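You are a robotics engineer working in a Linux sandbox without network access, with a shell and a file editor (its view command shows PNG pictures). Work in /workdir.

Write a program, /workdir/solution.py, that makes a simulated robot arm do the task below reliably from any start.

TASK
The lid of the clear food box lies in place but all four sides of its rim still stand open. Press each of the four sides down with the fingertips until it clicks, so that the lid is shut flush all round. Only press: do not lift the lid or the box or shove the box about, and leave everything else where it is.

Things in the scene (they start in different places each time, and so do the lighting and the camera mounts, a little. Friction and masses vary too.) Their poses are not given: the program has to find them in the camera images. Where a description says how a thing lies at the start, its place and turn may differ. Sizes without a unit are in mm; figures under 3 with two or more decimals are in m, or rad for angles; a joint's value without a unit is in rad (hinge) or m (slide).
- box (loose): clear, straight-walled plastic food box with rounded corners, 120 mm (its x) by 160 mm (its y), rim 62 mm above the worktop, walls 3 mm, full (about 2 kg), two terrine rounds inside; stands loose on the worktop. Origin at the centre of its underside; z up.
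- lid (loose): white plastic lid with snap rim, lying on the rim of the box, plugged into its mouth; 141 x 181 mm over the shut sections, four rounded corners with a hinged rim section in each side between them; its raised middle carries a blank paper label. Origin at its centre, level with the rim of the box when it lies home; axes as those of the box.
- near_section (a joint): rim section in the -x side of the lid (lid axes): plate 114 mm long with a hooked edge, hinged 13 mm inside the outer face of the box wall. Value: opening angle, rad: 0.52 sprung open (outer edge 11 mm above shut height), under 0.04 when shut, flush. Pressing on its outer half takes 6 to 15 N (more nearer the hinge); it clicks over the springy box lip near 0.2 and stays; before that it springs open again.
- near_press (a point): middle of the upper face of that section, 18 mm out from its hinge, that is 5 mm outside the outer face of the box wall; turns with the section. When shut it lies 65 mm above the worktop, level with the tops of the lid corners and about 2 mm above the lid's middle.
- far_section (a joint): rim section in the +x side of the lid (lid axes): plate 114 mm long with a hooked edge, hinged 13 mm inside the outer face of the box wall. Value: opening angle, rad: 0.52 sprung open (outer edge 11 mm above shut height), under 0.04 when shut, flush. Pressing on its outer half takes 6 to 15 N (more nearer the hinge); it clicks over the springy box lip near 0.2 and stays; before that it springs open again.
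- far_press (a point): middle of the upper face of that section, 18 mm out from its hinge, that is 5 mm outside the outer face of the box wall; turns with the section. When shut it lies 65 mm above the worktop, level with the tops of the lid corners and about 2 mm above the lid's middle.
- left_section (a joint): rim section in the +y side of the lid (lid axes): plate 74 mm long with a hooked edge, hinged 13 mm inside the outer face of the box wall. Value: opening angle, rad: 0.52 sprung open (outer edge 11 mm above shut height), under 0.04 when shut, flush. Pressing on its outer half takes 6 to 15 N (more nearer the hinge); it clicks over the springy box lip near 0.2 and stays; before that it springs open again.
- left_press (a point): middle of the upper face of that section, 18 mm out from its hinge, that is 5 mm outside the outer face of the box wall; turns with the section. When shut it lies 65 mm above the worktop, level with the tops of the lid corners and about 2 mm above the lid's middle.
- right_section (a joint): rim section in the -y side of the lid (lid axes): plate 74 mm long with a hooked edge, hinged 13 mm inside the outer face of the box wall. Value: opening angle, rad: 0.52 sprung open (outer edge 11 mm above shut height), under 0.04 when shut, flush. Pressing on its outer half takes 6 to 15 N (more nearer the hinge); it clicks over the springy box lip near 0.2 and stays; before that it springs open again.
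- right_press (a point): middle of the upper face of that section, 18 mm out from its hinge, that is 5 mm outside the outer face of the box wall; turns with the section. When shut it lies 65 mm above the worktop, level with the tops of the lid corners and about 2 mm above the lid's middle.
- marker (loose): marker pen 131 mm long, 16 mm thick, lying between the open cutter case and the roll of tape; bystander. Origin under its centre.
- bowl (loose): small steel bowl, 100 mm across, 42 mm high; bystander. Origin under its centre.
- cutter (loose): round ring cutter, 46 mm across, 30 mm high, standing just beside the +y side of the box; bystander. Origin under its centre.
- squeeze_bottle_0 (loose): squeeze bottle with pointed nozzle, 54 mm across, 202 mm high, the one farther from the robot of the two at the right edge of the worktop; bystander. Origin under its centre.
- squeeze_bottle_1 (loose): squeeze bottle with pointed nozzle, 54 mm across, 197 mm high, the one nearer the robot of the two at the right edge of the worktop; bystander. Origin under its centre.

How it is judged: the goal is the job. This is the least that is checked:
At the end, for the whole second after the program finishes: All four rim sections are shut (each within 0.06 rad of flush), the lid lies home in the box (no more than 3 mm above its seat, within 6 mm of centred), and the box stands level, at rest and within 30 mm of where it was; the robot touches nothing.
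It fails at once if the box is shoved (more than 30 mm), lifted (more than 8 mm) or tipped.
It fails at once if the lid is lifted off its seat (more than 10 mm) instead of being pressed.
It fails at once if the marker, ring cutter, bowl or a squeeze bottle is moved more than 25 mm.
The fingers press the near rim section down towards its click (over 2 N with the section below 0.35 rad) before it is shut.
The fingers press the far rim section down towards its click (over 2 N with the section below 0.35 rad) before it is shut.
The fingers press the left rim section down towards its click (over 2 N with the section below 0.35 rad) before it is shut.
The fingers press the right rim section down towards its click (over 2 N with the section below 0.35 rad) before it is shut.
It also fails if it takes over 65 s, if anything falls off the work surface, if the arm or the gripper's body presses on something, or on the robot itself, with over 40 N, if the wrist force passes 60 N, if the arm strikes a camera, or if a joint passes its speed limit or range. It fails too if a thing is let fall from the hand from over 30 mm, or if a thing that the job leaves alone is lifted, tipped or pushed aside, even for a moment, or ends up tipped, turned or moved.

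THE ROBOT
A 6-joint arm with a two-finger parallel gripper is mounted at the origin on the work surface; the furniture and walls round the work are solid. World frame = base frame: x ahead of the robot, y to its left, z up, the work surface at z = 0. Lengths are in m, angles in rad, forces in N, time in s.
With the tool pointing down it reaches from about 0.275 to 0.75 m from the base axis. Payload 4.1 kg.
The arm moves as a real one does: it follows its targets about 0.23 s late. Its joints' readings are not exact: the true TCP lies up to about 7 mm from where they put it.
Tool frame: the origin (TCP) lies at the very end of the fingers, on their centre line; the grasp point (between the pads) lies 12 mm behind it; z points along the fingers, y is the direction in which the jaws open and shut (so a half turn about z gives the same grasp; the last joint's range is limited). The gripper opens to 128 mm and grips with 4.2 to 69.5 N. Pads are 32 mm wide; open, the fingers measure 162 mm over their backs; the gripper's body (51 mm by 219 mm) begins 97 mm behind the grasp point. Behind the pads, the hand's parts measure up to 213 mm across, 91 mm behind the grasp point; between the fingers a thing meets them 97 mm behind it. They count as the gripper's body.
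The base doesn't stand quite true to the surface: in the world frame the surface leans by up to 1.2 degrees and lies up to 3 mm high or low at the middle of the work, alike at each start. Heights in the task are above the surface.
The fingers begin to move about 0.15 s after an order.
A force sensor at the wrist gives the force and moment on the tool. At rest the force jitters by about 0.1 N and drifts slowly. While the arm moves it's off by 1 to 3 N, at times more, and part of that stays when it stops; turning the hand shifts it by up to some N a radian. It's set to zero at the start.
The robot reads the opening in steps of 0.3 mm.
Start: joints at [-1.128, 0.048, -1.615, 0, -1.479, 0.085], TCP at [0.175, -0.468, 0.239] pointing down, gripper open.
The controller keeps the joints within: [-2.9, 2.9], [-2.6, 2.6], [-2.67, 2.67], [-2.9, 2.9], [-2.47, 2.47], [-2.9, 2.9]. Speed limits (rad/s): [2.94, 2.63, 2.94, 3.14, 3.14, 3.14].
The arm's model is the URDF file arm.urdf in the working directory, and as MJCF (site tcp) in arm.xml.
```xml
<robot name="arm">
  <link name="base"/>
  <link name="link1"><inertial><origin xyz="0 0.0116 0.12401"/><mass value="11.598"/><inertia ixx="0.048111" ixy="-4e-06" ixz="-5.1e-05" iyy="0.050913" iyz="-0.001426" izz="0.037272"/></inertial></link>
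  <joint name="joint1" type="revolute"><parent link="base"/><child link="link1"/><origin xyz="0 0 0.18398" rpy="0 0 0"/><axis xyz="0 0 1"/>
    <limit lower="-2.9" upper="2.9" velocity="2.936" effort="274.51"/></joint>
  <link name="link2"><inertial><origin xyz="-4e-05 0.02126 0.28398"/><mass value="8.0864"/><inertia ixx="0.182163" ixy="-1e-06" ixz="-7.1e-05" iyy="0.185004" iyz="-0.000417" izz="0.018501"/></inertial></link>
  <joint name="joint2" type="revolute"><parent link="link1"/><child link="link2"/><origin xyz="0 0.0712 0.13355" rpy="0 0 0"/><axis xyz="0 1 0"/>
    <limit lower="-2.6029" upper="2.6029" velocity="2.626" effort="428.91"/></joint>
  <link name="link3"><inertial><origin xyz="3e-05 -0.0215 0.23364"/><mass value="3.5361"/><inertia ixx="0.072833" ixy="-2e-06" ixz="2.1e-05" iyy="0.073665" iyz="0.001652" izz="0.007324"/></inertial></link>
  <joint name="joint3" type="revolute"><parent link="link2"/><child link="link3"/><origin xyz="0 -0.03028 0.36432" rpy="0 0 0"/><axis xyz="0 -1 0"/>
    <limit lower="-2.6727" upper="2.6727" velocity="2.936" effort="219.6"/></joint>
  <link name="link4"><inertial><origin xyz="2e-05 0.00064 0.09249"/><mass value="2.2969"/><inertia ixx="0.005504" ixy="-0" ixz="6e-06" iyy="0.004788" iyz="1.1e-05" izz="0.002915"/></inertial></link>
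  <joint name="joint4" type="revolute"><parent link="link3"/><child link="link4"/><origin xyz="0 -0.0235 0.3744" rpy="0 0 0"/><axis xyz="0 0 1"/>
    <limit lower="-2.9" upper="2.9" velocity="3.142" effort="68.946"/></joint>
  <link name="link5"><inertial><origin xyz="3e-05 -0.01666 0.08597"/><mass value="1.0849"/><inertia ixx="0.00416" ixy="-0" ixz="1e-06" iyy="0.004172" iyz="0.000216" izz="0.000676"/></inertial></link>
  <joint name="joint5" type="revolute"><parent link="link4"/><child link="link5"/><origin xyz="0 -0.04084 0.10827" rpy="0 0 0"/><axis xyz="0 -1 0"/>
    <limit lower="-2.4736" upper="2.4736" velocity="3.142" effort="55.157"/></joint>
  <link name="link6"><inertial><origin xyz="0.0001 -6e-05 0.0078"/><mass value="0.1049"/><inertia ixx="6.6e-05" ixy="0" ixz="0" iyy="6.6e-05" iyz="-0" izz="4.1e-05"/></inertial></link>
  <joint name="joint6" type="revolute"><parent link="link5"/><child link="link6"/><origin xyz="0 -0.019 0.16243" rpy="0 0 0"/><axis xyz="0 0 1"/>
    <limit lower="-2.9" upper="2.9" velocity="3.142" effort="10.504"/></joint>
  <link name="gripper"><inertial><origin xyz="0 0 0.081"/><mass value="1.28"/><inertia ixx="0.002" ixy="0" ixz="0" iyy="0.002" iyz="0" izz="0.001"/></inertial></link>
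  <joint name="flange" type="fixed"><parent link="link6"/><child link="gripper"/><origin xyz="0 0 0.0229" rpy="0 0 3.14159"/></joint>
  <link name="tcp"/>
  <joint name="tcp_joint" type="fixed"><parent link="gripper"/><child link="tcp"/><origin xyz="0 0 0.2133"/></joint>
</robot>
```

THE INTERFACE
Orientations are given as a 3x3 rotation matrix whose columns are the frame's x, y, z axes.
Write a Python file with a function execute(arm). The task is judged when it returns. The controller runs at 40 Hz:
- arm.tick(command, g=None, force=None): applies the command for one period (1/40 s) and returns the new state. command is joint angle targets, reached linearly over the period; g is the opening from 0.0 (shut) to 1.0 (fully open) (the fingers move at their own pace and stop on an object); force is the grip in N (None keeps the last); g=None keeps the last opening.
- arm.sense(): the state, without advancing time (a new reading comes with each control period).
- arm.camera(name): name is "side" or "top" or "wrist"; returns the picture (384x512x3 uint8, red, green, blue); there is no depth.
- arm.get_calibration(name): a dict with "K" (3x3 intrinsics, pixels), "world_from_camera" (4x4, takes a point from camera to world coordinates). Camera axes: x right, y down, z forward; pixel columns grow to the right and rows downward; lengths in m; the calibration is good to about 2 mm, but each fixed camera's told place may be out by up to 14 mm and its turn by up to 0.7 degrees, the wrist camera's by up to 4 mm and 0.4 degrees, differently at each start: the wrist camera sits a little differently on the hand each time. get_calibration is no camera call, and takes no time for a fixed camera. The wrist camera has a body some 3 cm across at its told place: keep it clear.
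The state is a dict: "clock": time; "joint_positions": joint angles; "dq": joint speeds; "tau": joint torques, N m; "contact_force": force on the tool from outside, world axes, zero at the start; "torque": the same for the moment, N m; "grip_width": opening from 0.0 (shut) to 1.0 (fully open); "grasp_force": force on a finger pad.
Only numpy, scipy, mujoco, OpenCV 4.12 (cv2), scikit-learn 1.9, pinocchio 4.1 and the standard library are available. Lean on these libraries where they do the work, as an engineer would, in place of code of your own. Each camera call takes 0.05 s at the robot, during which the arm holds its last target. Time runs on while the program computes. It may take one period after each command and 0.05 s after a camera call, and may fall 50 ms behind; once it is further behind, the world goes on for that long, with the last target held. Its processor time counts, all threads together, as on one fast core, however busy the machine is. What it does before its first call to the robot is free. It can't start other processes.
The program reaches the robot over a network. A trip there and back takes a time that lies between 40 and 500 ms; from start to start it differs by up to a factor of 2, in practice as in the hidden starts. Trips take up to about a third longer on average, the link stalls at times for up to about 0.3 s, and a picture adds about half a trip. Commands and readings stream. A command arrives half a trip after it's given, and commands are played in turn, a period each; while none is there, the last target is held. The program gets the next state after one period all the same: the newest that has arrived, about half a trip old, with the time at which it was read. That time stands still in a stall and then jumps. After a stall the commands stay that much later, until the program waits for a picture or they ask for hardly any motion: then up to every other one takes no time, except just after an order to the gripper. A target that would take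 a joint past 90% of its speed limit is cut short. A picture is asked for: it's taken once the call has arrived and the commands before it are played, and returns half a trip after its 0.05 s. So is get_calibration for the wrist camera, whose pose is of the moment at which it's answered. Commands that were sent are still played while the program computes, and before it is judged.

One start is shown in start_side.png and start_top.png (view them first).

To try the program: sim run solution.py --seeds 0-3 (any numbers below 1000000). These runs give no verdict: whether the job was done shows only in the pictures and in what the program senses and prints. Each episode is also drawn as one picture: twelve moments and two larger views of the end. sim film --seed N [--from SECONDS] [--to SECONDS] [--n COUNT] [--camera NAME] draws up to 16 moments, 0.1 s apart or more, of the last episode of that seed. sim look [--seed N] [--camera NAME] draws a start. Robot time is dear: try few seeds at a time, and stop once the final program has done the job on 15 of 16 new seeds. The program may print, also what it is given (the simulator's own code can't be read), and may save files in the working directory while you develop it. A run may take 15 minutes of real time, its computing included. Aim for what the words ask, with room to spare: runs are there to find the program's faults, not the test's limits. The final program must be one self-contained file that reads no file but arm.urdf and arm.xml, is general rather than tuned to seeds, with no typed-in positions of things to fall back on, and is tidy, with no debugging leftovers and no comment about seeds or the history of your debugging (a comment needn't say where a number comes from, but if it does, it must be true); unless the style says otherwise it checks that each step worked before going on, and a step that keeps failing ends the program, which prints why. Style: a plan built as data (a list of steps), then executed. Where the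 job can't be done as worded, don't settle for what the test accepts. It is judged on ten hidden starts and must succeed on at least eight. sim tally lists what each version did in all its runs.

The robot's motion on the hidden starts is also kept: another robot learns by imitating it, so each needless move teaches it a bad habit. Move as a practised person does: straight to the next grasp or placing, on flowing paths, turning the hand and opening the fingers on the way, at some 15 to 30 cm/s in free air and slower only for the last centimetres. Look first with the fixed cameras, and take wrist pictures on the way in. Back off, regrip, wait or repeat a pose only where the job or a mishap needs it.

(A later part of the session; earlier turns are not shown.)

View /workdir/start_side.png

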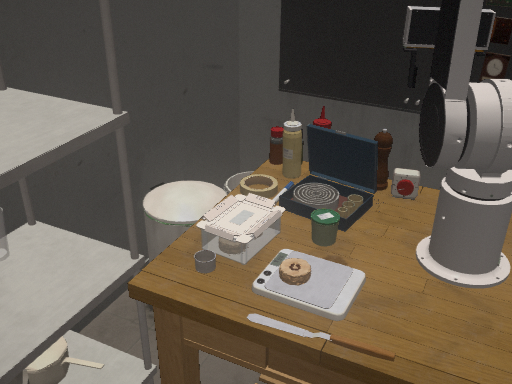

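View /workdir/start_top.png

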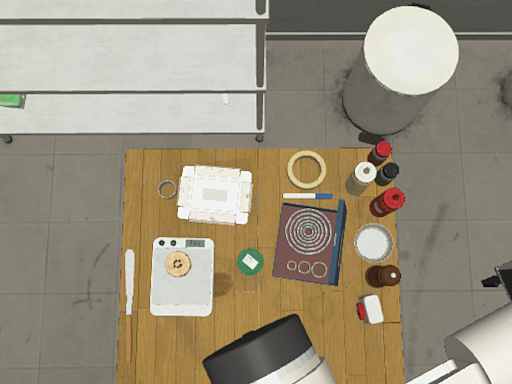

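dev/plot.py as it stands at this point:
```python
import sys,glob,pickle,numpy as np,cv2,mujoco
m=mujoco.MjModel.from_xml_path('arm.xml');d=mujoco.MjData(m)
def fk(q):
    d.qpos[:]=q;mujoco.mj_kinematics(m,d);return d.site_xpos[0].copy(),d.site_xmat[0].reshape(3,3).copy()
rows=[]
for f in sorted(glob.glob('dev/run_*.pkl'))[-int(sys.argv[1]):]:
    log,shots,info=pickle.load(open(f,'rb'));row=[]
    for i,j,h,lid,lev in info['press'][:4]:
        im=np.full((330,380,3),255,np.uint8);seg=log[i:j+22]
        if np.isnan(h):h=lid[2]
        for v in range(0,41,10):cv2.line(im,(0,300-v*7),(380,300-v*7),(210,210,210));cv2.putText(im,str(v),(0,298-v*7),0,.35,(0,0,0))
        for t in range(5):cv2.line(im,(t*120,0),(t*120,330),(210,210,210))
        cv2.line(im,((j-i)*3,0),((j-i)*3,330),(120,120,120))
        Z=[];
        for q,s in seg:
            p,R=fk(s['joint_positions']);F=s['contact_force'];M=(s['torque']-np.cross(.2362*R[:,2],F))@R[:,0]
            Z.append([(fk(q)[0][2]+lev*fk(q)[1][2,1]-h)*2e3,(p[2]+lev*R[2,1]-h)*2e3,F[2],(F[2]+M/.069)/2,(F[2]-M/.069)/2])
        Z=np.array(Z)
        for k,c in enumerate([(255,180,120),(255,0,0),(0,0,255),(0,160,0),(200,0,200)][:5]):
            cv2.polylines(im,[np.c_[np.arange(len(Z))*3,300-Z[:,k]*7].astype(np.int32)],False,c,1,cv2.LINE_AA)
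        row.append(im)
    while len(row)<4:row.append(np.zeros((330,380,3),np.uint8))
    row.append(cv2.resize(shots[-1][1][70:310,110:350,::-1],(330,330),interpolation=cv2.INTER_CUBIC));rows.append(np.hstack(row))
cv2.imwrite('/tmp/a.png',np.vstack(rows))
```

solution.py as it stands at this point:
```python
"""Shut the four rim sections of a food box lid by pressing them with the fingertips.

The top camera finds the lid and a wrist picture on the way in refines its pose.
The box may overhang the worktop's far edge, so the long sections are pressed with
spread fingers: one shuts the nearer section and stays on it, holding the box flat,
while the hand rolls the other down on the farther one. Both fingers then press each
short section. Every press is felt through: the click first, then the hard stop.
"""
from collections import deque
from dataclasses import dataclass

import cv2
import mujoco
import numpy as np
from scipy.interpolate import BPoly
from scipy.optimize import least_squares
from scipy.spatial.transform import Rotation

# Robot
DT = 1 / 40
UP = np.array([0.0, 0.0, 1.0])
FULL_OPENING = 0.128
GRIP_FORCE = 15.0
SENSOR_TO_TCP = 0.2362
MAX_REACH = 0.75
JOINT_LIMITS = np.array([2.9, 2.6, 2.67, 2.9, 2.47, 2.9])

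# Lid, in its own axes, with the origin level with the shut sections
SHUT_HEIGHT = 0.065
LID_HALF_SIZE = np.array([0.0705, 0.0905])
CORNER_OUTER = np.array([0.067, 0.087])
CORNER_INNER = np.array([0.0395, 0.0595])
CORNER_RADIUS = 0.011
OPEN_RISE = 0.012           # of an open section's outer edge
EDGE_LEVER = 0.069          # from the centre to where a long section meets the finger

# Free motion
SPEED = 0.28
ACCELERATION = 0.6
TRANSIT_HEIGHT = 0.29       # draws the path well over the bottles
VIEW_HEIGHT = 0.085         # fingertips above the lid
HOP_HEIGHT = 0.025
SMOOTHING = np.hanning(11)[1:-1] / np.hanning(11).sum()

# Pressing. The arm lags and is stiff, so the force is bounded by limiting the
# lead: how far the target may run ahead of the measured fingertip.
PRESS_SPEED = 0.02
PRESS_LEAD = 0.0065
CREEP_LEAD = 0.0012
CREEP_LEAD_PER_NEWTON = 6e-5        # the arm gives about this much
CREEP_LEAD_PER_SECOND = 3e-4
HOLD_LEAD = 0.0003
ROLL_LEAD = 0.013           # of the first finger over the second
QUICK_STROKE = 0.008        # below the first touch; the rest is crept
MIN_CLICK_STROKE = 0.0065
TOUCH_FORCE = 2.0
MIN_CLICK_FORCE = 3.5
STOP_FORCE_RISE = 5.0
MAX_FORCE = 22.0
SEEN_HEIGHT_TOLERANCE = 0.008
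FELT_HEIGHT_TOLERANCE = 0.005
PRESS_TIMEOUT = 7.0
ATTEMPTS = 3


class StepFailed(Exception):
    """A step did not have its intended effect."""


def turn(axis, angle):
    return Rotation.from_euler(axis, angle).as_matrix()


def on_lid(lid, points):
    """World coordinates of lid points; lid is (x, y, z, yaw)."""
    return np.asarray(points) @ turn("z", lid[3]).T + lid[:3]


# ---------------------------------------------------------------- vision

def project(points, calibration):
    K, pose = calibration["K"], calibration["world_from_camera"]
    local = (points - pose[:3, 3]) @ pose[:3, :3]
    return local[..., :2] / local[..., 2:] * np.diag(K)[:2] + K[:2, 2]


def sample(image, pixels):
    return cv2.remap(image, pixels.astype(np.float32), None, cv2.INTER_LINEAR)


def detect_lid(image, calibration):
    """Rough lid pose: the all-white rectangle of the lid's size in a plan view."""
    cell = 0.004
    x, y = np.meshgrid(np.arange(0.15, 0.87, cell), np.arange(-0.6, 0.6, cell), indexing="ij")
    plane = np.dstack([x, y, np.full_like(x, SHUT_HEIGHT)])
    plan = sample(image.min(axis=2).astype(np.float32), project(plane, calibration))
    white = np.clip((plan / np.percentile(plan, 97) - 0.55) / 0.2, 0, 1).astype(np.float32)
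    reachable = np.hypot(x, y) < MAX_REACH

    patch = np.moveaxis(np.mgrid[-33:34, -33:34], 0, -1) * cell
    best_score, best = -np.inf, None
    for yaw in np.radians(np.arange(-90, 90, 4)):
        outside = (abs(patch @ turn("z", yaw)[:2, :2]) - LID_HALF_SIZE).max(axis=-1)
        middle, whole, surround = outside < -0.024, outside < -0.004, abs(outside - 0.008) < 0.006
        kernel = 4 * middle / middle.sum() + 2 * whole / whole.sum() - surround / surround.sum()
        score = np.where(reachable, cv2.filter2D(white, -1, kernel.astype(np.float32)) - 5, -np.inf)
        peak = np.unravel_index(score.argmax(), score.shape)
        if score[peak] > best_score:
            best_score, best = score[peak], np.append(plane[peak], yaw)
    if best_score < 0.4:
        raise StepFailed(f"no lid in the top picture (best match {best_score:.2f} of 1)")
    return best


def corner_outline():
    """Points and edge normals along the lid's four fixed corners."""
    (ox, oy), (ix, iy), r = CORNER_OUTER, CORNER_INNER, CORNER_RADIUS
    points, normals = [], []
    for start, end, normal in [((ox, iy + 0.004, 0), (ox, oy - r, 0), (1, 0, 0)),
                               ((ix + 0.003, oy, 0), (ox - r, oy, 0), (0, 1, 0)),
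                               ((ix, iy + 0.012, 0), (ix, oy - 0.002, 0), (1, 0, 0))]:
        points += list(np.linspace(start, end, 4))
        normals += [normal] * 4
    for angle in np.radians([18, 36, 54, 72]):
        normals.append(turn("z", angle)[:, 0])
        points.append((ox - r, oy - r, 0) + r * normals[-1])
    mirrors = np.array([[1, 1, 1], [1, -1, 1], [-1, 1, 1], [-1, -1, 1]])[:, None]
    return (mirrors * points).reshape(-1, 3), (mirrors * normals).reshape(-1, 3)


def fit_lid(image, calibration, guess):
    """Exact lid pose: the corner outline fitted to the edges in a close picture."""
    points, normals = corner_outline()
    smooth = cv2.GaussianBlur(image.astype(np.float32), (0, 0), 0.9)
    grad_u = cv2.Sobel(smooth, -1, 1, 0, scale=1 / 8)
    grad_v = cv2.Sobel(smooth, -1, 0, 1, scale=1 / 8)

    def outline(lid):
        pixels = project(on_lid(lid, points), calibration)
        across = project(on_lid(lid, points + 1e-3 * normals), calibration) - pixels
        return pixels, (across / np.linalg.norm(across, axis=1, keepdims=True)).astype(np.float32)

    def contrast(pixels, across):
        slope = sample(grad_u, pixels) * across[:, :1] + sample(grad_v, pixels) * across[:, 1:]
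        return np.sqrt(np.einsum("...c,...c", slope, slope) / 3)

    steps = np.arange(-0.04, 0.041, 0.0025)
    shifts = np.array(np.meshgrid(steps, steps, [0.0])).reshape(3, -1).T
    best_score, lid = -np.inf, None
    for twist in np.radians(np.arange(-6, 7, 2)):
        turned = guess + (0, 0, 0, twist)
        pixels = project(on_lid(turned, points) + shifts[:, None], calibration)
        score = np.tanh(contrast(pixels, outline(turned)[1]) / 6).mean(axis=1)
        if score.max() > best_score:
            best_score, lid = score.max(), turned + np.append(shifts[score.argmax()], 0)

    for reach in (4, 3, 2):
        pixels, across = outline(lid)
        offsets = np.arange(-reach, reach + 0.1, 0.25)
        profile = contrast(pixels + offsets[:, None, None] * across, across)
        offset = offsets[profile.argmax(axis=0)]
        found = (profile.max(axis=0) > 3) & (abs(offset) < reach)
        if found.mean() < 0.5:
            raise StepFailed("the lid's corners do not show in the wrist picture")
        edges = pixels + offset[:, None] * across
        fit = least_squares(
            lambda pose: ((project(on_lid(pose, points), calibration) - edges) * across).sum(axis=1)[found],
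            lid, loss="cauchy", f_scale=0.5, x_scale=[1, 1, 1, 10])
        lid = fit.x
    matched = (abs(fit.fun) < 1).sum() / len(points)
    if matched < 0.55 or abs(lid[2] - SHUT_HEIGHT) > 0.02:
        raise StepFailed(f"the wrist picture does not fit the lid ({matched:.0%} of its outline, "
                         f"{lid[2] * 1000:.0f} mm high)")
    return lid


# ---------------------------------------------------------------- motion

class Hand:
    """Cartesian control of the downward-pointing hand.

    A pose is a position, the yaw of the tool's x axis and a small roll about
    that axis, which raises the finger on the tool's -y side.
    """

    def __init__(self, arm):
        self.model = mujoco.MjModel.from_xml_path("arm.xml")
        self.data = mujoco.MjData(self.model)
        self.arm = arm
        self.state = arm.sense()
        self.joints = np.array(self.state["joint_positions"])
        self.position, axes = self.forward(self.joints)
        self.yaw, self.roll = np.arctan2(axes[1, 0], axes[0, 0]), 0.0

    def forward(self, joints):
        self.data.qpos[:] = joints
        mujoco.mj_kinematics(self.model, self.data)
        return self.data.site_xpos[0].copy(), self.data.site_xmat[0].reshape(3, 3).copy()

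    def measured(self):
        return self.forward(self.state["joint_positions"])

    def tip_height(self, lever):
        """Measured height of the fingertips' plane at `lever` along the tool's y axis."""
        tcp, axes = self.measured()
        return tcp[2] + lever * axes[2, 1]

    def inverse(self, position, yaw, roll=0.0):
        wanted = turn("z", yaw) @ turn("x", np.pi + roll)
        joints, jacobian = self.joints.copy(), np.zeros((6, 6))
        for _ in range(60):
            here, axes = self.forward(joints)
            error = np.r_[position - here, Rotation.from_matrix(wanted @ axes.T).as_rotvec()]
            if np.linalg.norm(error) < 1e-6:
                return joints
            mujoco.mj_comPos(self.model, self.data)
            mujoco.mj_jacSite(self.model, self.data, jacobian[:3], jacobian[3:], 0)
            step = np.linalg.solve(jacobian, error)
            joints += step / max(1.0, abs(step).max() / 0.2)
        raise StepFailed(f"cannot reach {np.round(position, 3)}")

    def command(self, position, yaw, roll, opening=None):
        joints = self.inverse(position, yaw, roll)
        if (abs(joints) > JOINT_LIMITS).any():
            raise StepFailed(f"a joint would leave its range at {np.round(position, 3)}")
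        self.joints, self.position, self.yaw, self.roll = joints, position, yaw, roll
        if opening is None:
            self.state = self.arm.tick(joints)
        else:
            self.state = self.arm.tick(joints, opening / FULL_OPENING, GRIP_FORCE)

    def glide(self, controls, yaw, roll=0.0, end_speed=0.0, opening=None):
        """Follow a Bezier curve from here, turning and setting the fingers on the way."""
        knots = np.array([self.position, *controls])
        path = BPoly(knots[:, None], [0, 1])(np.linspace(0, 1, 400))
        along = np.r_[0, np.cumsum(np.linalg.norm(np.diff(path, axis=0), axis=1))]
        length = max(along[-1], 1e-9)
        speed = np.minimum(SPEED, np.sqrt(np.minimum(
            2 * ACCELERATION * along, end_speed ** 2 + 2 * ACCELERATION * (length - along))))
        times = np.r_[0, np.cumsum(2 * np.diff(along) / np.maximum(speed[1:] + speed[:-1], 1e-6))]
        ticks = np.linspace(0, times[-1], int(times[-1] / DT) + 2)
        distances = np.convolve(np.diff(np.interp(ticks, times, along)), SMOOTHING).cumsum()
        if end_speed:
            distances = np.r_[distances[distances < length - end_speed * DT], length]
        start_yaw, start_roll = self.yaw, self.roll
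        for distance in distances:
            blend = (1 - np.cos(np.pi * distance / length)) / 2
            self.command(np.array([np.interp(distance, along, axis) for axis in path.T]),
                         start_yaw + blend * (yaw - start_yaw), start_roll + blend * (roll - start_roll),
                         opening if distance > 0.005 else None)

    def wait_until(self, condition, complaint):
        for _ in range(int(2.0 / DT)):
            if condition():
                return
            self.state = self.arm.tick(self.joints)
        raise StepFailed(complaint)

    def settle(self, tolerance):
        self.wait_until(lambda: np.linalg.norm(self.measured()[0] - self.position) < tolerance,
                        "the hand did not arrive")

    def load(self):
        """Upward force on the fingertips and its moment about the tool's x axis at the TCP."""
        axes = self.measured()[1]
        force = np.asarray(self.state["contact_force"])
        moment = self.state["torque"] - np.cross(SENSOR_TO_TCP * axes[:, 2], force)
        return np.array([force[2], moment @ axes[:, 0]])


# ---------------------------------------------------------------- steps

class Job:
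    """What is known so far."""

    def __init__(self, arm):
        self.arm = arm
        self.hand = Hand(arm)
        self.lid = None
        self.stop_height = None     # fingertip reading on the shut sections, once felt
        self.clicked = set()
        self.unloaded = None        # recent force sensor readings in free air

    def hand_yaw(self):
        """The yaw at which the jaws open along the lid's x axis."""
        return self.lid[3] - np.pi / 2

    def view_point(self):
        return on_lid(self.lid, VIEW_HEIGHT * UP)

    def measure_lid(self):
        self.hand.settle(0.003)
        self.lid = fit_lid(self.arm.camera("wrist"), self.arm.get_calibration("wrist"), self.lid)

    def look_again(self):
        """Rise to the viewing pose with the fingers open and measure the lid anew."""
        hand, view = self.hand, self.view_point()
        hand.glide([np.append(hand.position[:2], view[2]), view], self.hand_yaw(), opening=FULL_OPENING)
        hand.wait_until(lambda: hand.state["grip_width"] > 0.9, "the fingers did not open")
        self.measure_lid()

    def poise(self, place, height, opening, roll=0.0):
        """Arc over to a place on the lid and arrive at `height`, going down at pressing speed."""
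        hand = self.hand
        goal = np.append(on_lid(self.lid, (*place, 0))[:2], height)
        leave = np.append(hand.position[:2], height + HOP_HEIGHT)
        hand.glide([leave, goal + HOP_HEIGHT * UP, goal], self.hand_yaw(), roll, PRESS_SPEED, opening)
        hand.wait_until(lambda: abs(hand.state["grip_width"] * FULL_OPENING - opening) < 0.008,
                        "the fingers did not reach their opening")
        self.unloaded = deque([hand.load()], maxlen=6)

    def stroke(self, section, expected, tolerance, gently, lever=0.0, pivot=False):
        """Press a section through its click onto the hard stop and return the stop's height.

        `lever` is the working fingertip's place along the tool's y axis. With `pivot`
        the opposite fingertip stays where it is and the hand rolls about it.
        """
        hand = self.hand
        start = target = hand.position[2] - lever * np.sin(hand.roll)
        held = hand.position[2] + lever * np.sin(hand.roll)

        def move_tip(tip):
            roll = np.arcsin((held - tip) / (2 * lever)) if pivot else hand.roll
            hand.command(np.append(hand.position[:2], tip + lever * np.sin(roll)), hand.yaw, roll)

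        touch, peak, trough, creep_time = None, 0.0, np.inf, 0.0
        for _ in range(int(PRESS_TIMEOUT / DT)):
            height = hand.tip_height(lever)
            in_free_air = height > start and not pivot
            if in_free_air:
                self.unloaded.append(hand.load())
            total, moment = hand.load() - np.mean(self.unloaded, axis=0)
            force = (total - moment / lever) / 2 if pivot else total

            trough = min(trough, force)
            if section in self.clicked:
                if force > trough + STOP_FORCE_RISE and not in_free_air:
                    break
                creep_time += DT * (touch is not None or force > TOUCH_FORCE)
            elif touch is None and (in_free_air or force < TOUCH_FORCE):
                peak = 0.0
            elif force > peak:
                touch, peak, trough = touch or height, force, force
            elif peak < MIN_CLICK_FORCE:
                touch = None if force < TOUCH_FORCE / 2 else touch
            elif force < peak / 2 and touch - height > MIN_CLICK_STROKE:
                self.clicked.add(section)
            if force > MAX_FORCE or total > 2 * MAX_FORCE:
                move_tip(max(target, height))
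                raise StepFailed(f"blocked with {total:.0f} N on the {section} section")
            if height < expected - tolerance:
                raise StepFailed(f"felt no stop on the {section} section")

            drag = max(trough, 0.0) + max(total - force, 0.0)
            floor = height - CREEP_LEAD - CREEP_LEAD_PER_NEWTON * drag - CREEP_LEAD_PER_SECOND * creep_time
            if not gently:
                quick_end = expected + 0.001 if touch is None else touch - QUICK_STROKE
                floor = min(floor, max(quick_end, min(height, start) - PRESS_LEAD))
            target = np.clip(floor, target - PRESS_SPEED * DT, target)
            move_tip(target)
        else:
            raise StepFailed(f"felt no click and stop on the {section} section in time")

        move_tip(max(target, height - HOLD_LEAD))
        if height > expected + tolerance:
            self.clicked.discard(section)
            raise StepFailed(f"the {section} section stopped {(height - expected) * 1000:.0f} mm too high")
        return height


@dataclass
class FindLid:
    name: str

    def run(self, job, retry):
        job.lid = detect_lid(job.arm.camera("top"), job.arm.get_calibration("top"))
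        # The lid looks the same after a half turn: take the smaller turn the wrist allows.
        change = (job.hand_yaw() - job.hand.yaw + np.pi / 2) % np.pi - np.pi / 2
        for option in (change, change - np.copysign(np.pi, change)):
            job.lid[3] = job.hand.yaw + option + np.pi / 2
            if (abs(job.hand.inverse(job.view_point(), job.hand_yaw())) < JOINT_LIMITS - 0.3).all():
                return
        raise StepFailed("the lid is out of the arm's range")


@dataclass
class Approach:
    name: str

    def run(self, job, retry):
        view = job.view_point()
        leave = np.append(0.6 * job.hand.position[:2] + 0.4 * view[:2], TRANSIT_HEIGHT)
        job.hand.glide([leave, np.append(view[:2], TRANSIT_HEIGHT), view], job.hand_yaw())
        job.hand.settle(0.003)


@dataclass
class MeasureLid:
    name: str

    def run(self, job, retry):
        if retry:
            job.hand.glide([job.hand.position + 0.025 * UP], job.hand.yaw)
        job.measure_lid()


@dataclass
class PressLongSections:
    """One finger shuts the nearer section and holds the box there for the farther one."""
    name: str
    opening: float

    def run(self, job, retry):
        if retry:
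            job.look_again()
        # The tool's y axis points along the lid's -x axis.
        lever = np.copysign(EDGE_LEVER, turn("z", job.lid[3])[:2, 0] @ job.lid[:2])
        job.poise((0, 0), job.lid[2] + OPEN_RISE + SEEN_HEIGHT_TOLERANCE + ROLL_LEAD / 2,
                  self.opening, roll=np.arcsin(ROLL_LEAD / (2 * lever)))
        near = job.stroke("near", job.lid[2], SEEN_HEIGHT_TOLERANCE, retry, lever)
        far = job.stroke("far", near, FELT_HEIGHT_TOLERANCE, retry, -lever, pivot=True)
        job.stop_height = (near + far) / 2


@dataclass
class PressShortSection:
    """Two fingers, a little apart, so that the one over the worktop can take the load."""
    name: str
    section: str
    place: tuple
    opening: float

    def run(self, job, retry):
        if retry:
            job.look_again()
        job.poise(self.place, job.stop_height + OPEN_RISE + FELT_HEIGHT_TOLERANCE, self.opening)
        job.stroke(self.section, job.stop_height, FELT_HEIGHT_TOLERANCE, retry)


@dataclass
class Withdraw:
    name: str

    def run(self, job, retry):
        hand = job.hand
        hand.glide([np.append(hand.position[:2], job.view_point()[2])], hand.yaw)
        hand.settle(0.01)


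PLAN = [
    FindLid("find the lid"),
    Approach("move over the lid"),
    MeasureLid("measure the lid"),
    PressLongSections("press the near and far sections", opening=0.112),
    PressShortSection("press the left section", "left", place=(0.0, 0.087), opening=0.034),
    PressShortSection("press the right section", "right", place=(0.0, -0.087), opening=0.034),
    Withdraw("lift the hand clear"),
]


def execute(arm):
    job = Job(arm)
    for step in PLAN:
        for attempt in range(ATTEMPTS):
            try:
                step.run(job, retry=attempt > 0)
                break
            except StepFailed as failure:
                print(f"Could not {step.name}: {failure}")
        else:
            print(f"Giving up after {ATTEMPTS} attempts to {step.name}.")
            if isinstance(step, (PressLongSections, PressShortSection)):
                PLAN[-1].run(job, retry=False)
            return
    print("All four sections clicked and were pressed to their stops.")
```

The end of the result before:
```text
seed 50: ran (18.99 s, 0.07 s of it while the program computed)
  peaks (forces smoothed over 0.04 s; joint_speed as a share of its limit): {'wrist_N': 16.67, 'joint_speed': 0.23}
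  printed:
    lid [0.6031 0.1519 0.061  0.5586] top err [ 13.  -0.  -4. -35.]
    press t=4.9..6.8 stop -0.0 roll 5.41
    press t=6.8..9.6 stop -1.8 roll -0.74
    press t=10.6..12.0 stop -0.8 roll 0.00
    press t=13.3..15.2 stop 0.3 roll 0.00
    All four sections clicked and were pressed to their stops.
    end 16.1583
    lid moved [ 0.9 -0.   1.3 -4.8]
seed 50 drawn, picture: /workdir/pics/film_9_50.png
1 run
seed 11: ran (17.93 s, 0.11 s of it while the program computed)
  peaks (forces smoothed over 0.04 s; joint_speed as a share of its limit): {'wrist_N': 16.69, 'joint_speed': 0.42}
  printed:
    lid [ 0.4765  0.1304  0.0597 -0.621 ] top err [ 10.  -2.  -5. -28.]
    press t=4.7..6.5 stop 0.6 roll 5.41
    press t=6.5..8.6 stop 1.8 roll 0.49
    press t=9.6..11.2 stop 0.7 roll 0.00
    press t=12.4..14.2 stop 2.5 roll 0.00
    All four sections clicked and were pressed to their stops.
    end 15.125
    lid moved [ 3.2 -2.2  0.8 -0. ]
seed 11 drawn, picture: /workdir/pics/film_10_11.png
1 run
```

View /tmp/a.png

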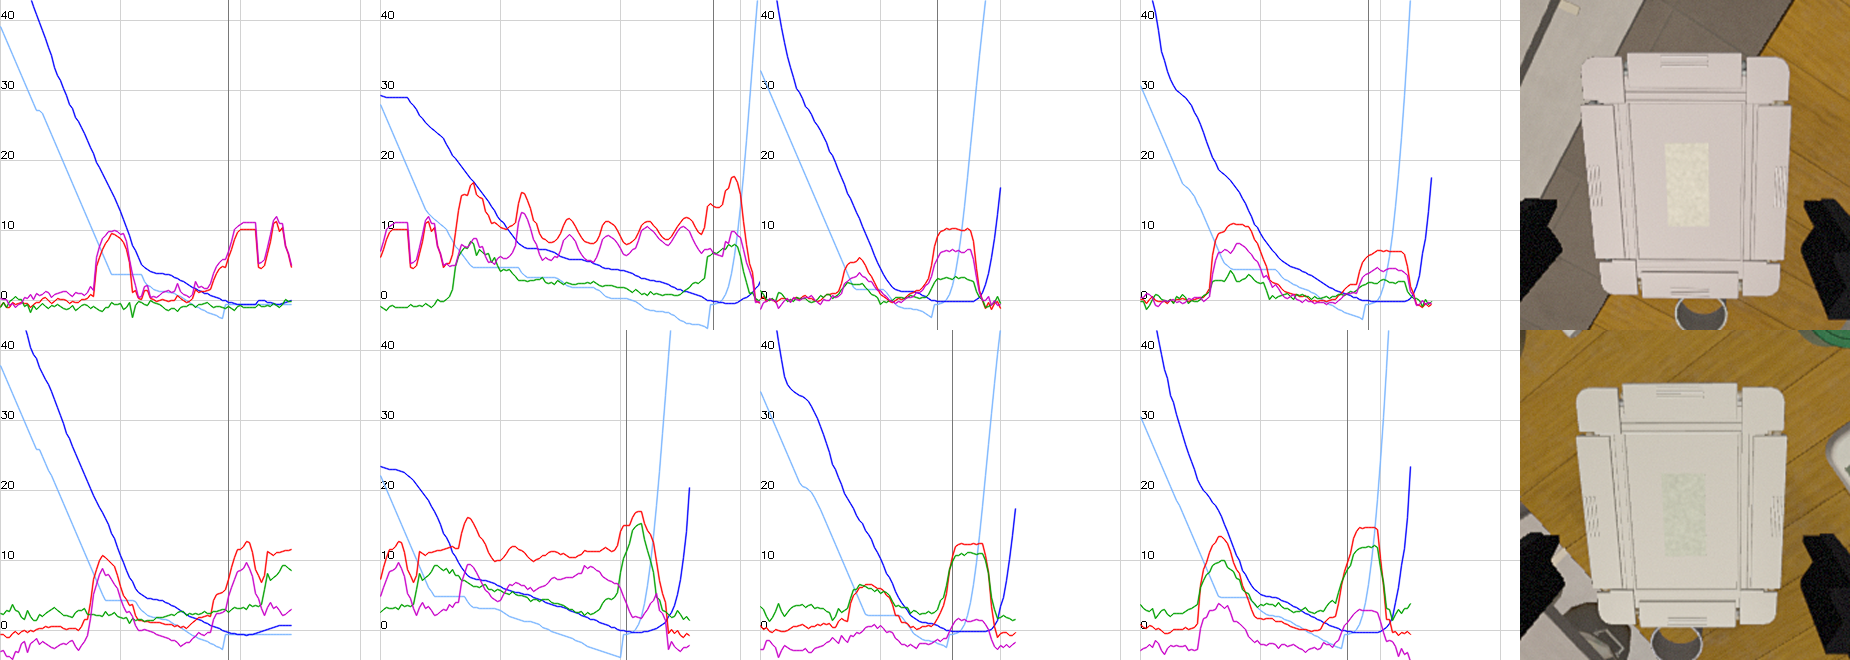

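```bash
cd /workdir; python3 - <<'E'
s=open('solution.py').read()
def rep(a,b):
    global s
    assert s.count(a)==1,a
    s=s.replace(a,b)
rep("ROLL_LEAD = 0.013  ","ROLL_LEAD = 0.0145 ")
rep("force < peak / 2 and","force < 0.65 * peak and")
rep("EDGE_LEVER =","OUTWARD_SWING = 0.27        # that edge's outward travel per unit of descent\nEDGE_LEVER =")
rep(s[s.index("    def poise"):s.index("        leave = np.append(hand.position[:2], height")],'''    def poise(self, place, stop_height, tolerance, outward, opening, roll=0.0):
        """Arc over to the start of a stroke that will end at `place` on the lid.

        The stroke slants along `outward` (lid axes) with the section's edge, which
        would otherwise drag the box. The hand arrives going down at pressing speed.
        """
        hand, rise = self.hand, OPEN_RISE + tolerance
        self.slant = OUTWARD_SWING * turn("z", self.lid[3])[:2, :2] @ outward
        height = stop_height + rise + EDGE_LEVER * abs(np.sin(roll))
        goal = np.append(on_lid(self.lid, (*place, 0))[:2] - rise * self.slant, height)
''')
rep("        self.unloaded = None ","        self.slant = None           # sideways travel of a stroke per unit of descent\n        self.unloaded = None ")
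rep('''
        def move_tip(tip):
            roll = np.arcsin((held - tip) / (2 * lever)) if pivot else hand.roll
            hand.command(np.append(hand.position[:2], tip + lever * np.sin(roll)), hand.yaw, roll)
''','''        origin = hand.position[:2]

        def move_tip(tip):
            if pivot:
                place, roll = origin, np.arcsin((held - tip) / (2 * lever))
            else:
                place, roll = origin + (start - tip) * self.slant, hand.roll
            hand.command(np.append(place, tip + lever * np.sin(roll)), hand.yaw, roll)
''')
rep(s[s.index("        # The tool's y axis points"):s.index('        near = job.stroke')],'''        # The near side is the one facing the robot; the tool's y axis is the lid's -x axis.
        side = np.copysign(1.0, turn("z", job.lid[3])[:2, 0] @ job.lid[:2])
        lever = side * EDGE_LEVER
        job.poise((0, 0), job.lid[2], SEEN_HEIGHT_TOLERANCE, (-side, 0), self.opening,
                  roll=np.arcsin(ROLL_LEAD / (2 * lever)))
''')
rep("job.poise(self.place, job.stop_height + OPEN_RISE + FELT_HEIGHT_TOLERANCE, self.opening)","job.poise(self.place, job.stop_height, FELT_HEIGHT_TOLERANCE, np.sign(self.place), self.opening)")
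rep("opening=0.112","opening=0.114")
open('solution.py','w').write(s)
E
python3 dev/wrap.py; for s in 99 60 87 14; do sim run dev/logged.py --seeds $s; done; python3 dev/plot.py 4
```

View /tmp/a.png

```text
seed 99: ran (18.06 s)
  peaks (forces smoothed over 0.04 s; joint_speed as a share of its limit): {'wrist_N': 20.11, 'joint_speed': 0.23}
  printed:
    lid [0.5896 0.1397 0.0602 0.2728] top err [ -0. -12.  -5. -41.]
    press t=4.8..6.8 stop 0.8 roll 6.03
    press t=6.8..8.7 stop -0.6 roll -0.58
    press t=9.7..11.3 stop -0.2 roll 0.00
    press t=12.6..14.3 stop 1.5 roll 0.00
    All four sections clicked and were pressed to their stops.
    end 15.2417
    lid moved [-0.  -1.2  0.6 -1.8]
seed 99 drawn, picture: /workdir/pics/film_11_99.png
1 run
seed 60: ran (19.16 s, 0.1 s of it while the program computed)
  peaks (forces smoothed over 0.04 s; joint_speed as a share of its limit): {'wrist_N': 19.78, 'joint_speed': 0.24}
  printed:
    lid [0.5727 0.2308 0.0596 0.7704] top err [-13.  -5.  -5. -32.]
    press t=5.2..7.3 stop 0.5 roll 6.03
    press t=7.3..9.3 stop -1.4 roll -0.81
    press t=10.3..12.0 stop -0.2 roll 0.00
    press t=13.3..15.2 stop 0.8 roll 0.00
    All four sections clicked and were pressed to their stops.
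    end 16.225
    lid moved [0.9 0.3 1.1 0.4]
seed 60 drawn, picture: /workdir/pics/film_12_60.png
1 run
seed 87: ran (18.33 s, 0.12 s of it while the program computed)
  peaks (forces smoothed over 0.04 s; joint_speed as a share of its limit): {'wrist_N': 15.49, 'joint_speed': 0.42}
  printed:
    lid [ 0.4791  0.1032  0.06   -0.5689] top err [ 5.  3. -5. 24.]
    press t=4.6..6.5 stop 1.6 roll 6.03
    press t=6.5..8.5 stop 1.4 roll -0.07
    press t=9.4..11.3 stop 0.5 roll 0.00
    press t=12.6..14.4 stop 2.5 roll 0.00
    All four sections clicked and were pressed to their stops.
    end 15.4
    lid moved [-1.6  0.4  0.1 -3. ]
seed 87 drawn, picture: /workdir/pics/film_13_87.png
1 run
seed 14: ran (18.5 s, 0.28 s of it while the program computed)
  peaks (forces smoothed over 0.04 s; joint_speed as a share of its limit): {'wrist_N': 16.88, 'joint_speed': 0.25}
  printed:
    lid [0.5814 0.2146 0.0607 0.3751] top err [  3. -17.  -4.  -9.]
    press t=5.3..7.2 stop -0.1 roll 6.03
    press t=7.2..9.1 stop -2.0 roll -0.78
    press t=10.0..11.7 stop -1.4 roll 0.00
    press t=12.9..14.7 stop 0.2 roll 0.00
    All four sections clicked and were pressed to their stops.
    end 15.6417
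    lid moved [ 0.8 -0.4  0.9 -1.8]
seed 14 drawn, picture: /workdir/pics/film_14_14.png
1 run
```

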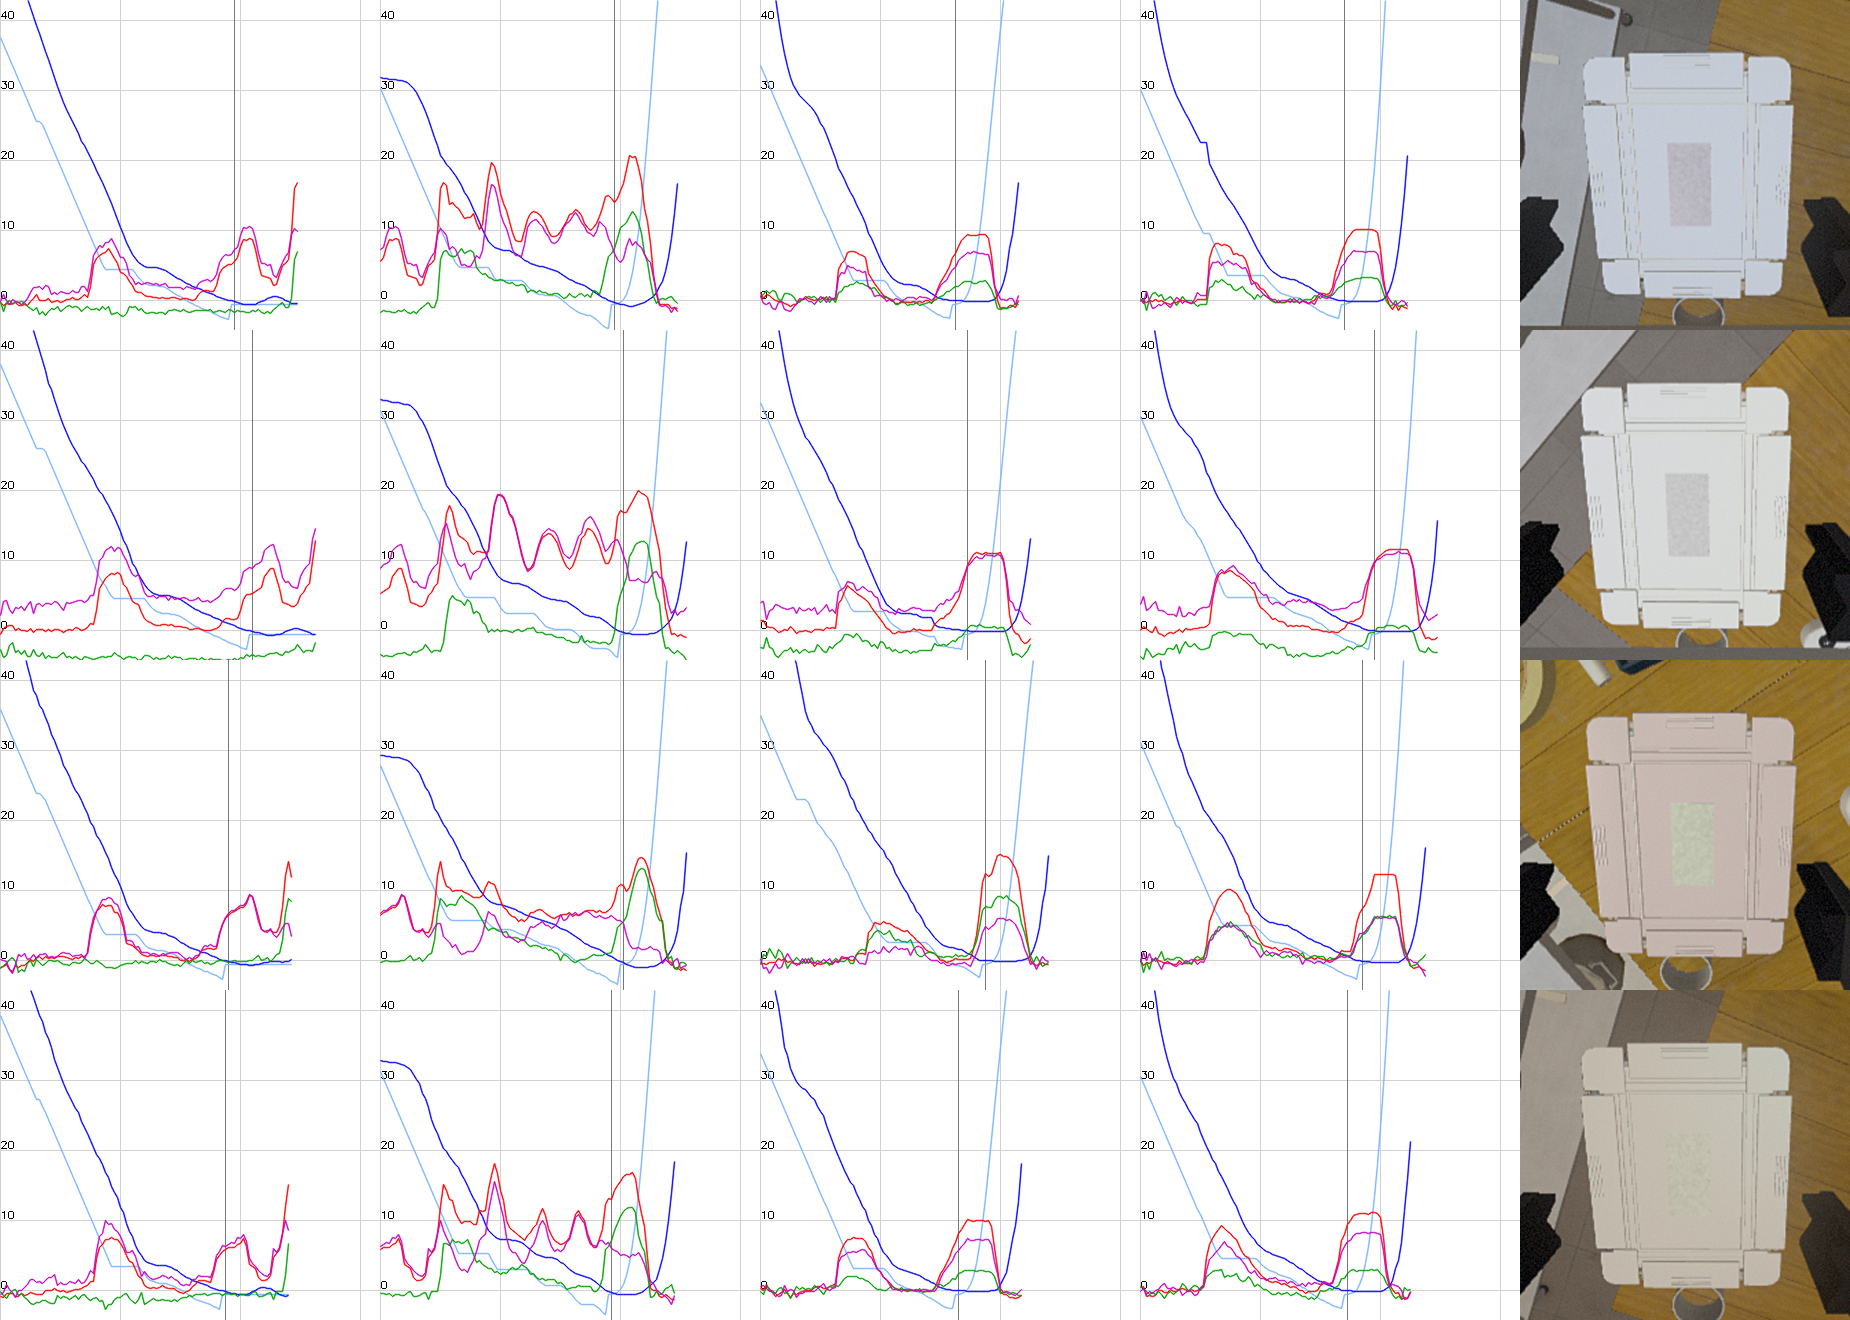

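```bash
cd /workdir; sim film --seed 87 --from 5.5 --to 8.5 --n 9 --camera wrist; cp pics/$(ls -t pics | head -1) /tmp/b.png
sed -i 's/^MIN_CLICK_FORCE = 3.5/MIN_CLICK_FORCE = 3.0/; s/^PRESS_TIMEOUT = 7.0/PRESS_TIMEOUT = 9.0/' solution.py
python3 - <<'E'
import glob,pickle,numpy as np,cv2,mujoco
m=mujoco.MjModel.from_xml_path('arm.xml');d=mujoco.MjData(m)
def fk(q):
    d.qpos[:]=q;mujoco.mj_kinematics(m,d);return d.site_xpos[0].copy()
im=np.full((700,1500,3),255,np.uint8)
log,_,info=pickle.load(open(sorted(glob.glob('dev/run_*.pkl'))[-2],'rb'))
t=np.array([s['clock'] for q,s in log]);P=np.array([fk(s['joint_positions']) for q,s in log]);k=np.r_[True,np.diff(t)>0];t=t[k];P=P[k]
v=np.linalg.norm(np.gradient(P,t,axis=0),axis=1);print('j6 max',max(q[5] for q,s in log),'vmax',v.max())
for x in range(17):cv2.line(im,(x*90,0),(x*90,350),(220,220,220))
cv2.polylines(im,[np.c_[t*90,340-v*1000].astype(np.int32)],False,(0,0,255));cv2.polylines(im,[np.c_[t*90,340-P[:,2]*1000].astype(np.int32)],False,(255,0,0))
cv2.polylines(im,[np.c_[(P[:,1]+.5)*1500,750-P[:,2]*1400].astype(np.int32)],False,(0,0,0));cv2.imwrite('/tmp/c.png',im)
E
cat > dev/fault.py <<'E'
_run=FindLid.run
def _flip(self,job,retry):
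    _run(self,job,retry);job.lid[3]+=np.pi
FindLid.run=_flip
_st=Job.stroke;_n=[0]
def _stroke(job,sec,*a,**k):
    h=_st(job,sec,*a,**k)
    if sec=='near' and not _n[0]:
        _n[0]=1;raise StepFailed('injected')
    return h
Job.stroke=_stroke
_po=Job.poise;_m=[0]
def _poise(job,place,*a,**k):
    if place[1]>0 and not _m[0]:
        _m[0]=1;place=(0,.125)
    return _po(job,place,*a,**k)
Job.poise=_poise
E
python3 dev/wrap.py dev/fault.py; sim run dev/logged.py --seeds 89;  python3 dev/plot.py 1
```

View /tmp/b.png

View /tmp/c.png

View /tmp/a.png

```text
picture: /workdir/pics/part_1_87.png
j6 max 2.5553416745910864 vmax 0.27908198882861496
seed 89: ran (40.05 s, 0.23 s of it while the program computed)
  peaks (forces smoothed over 0.04 s; joint_speed as a share of its limit): {'wrist_N': 15.73, 'joint_speed': 0.26}
  printed:
    lid [0.4774 0.1158 0.0672 2.5256] top err [ -5. -12.   2. -23.]
    press t=4.5..6.9 stop nan roll -6.03
    Could not press the near and far sections: injected
    lid [0.4761 0.1154 0.0679 2.5251] top err [-1. -0.  1. -0.]
    press t=8.9..16.4 stop -7.0 roll -6.03
    press t=16.4..22.0 stop -6.2 roll -0.32
    press t=23.1..25.8 stop nan roll 0.00
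    Could not press the left section: felt no stop on the left section
    lid [0.4778 0.1167 0.0681 2.5224] top err [ 2.  1.  0. -3.]
    press t=28.6..32.9 stop -5.9 roll 0.00
    press t=34.1..36.1 stop -7.6 roll 0.00
    All four sections clicked and were pressed to their stops.
    end 37.1
    lid moved [-0.3  1.  -0.4 -5.7]
seed 89 drawn, picture: /workdir/pics/film_15_89.png
1 run
```

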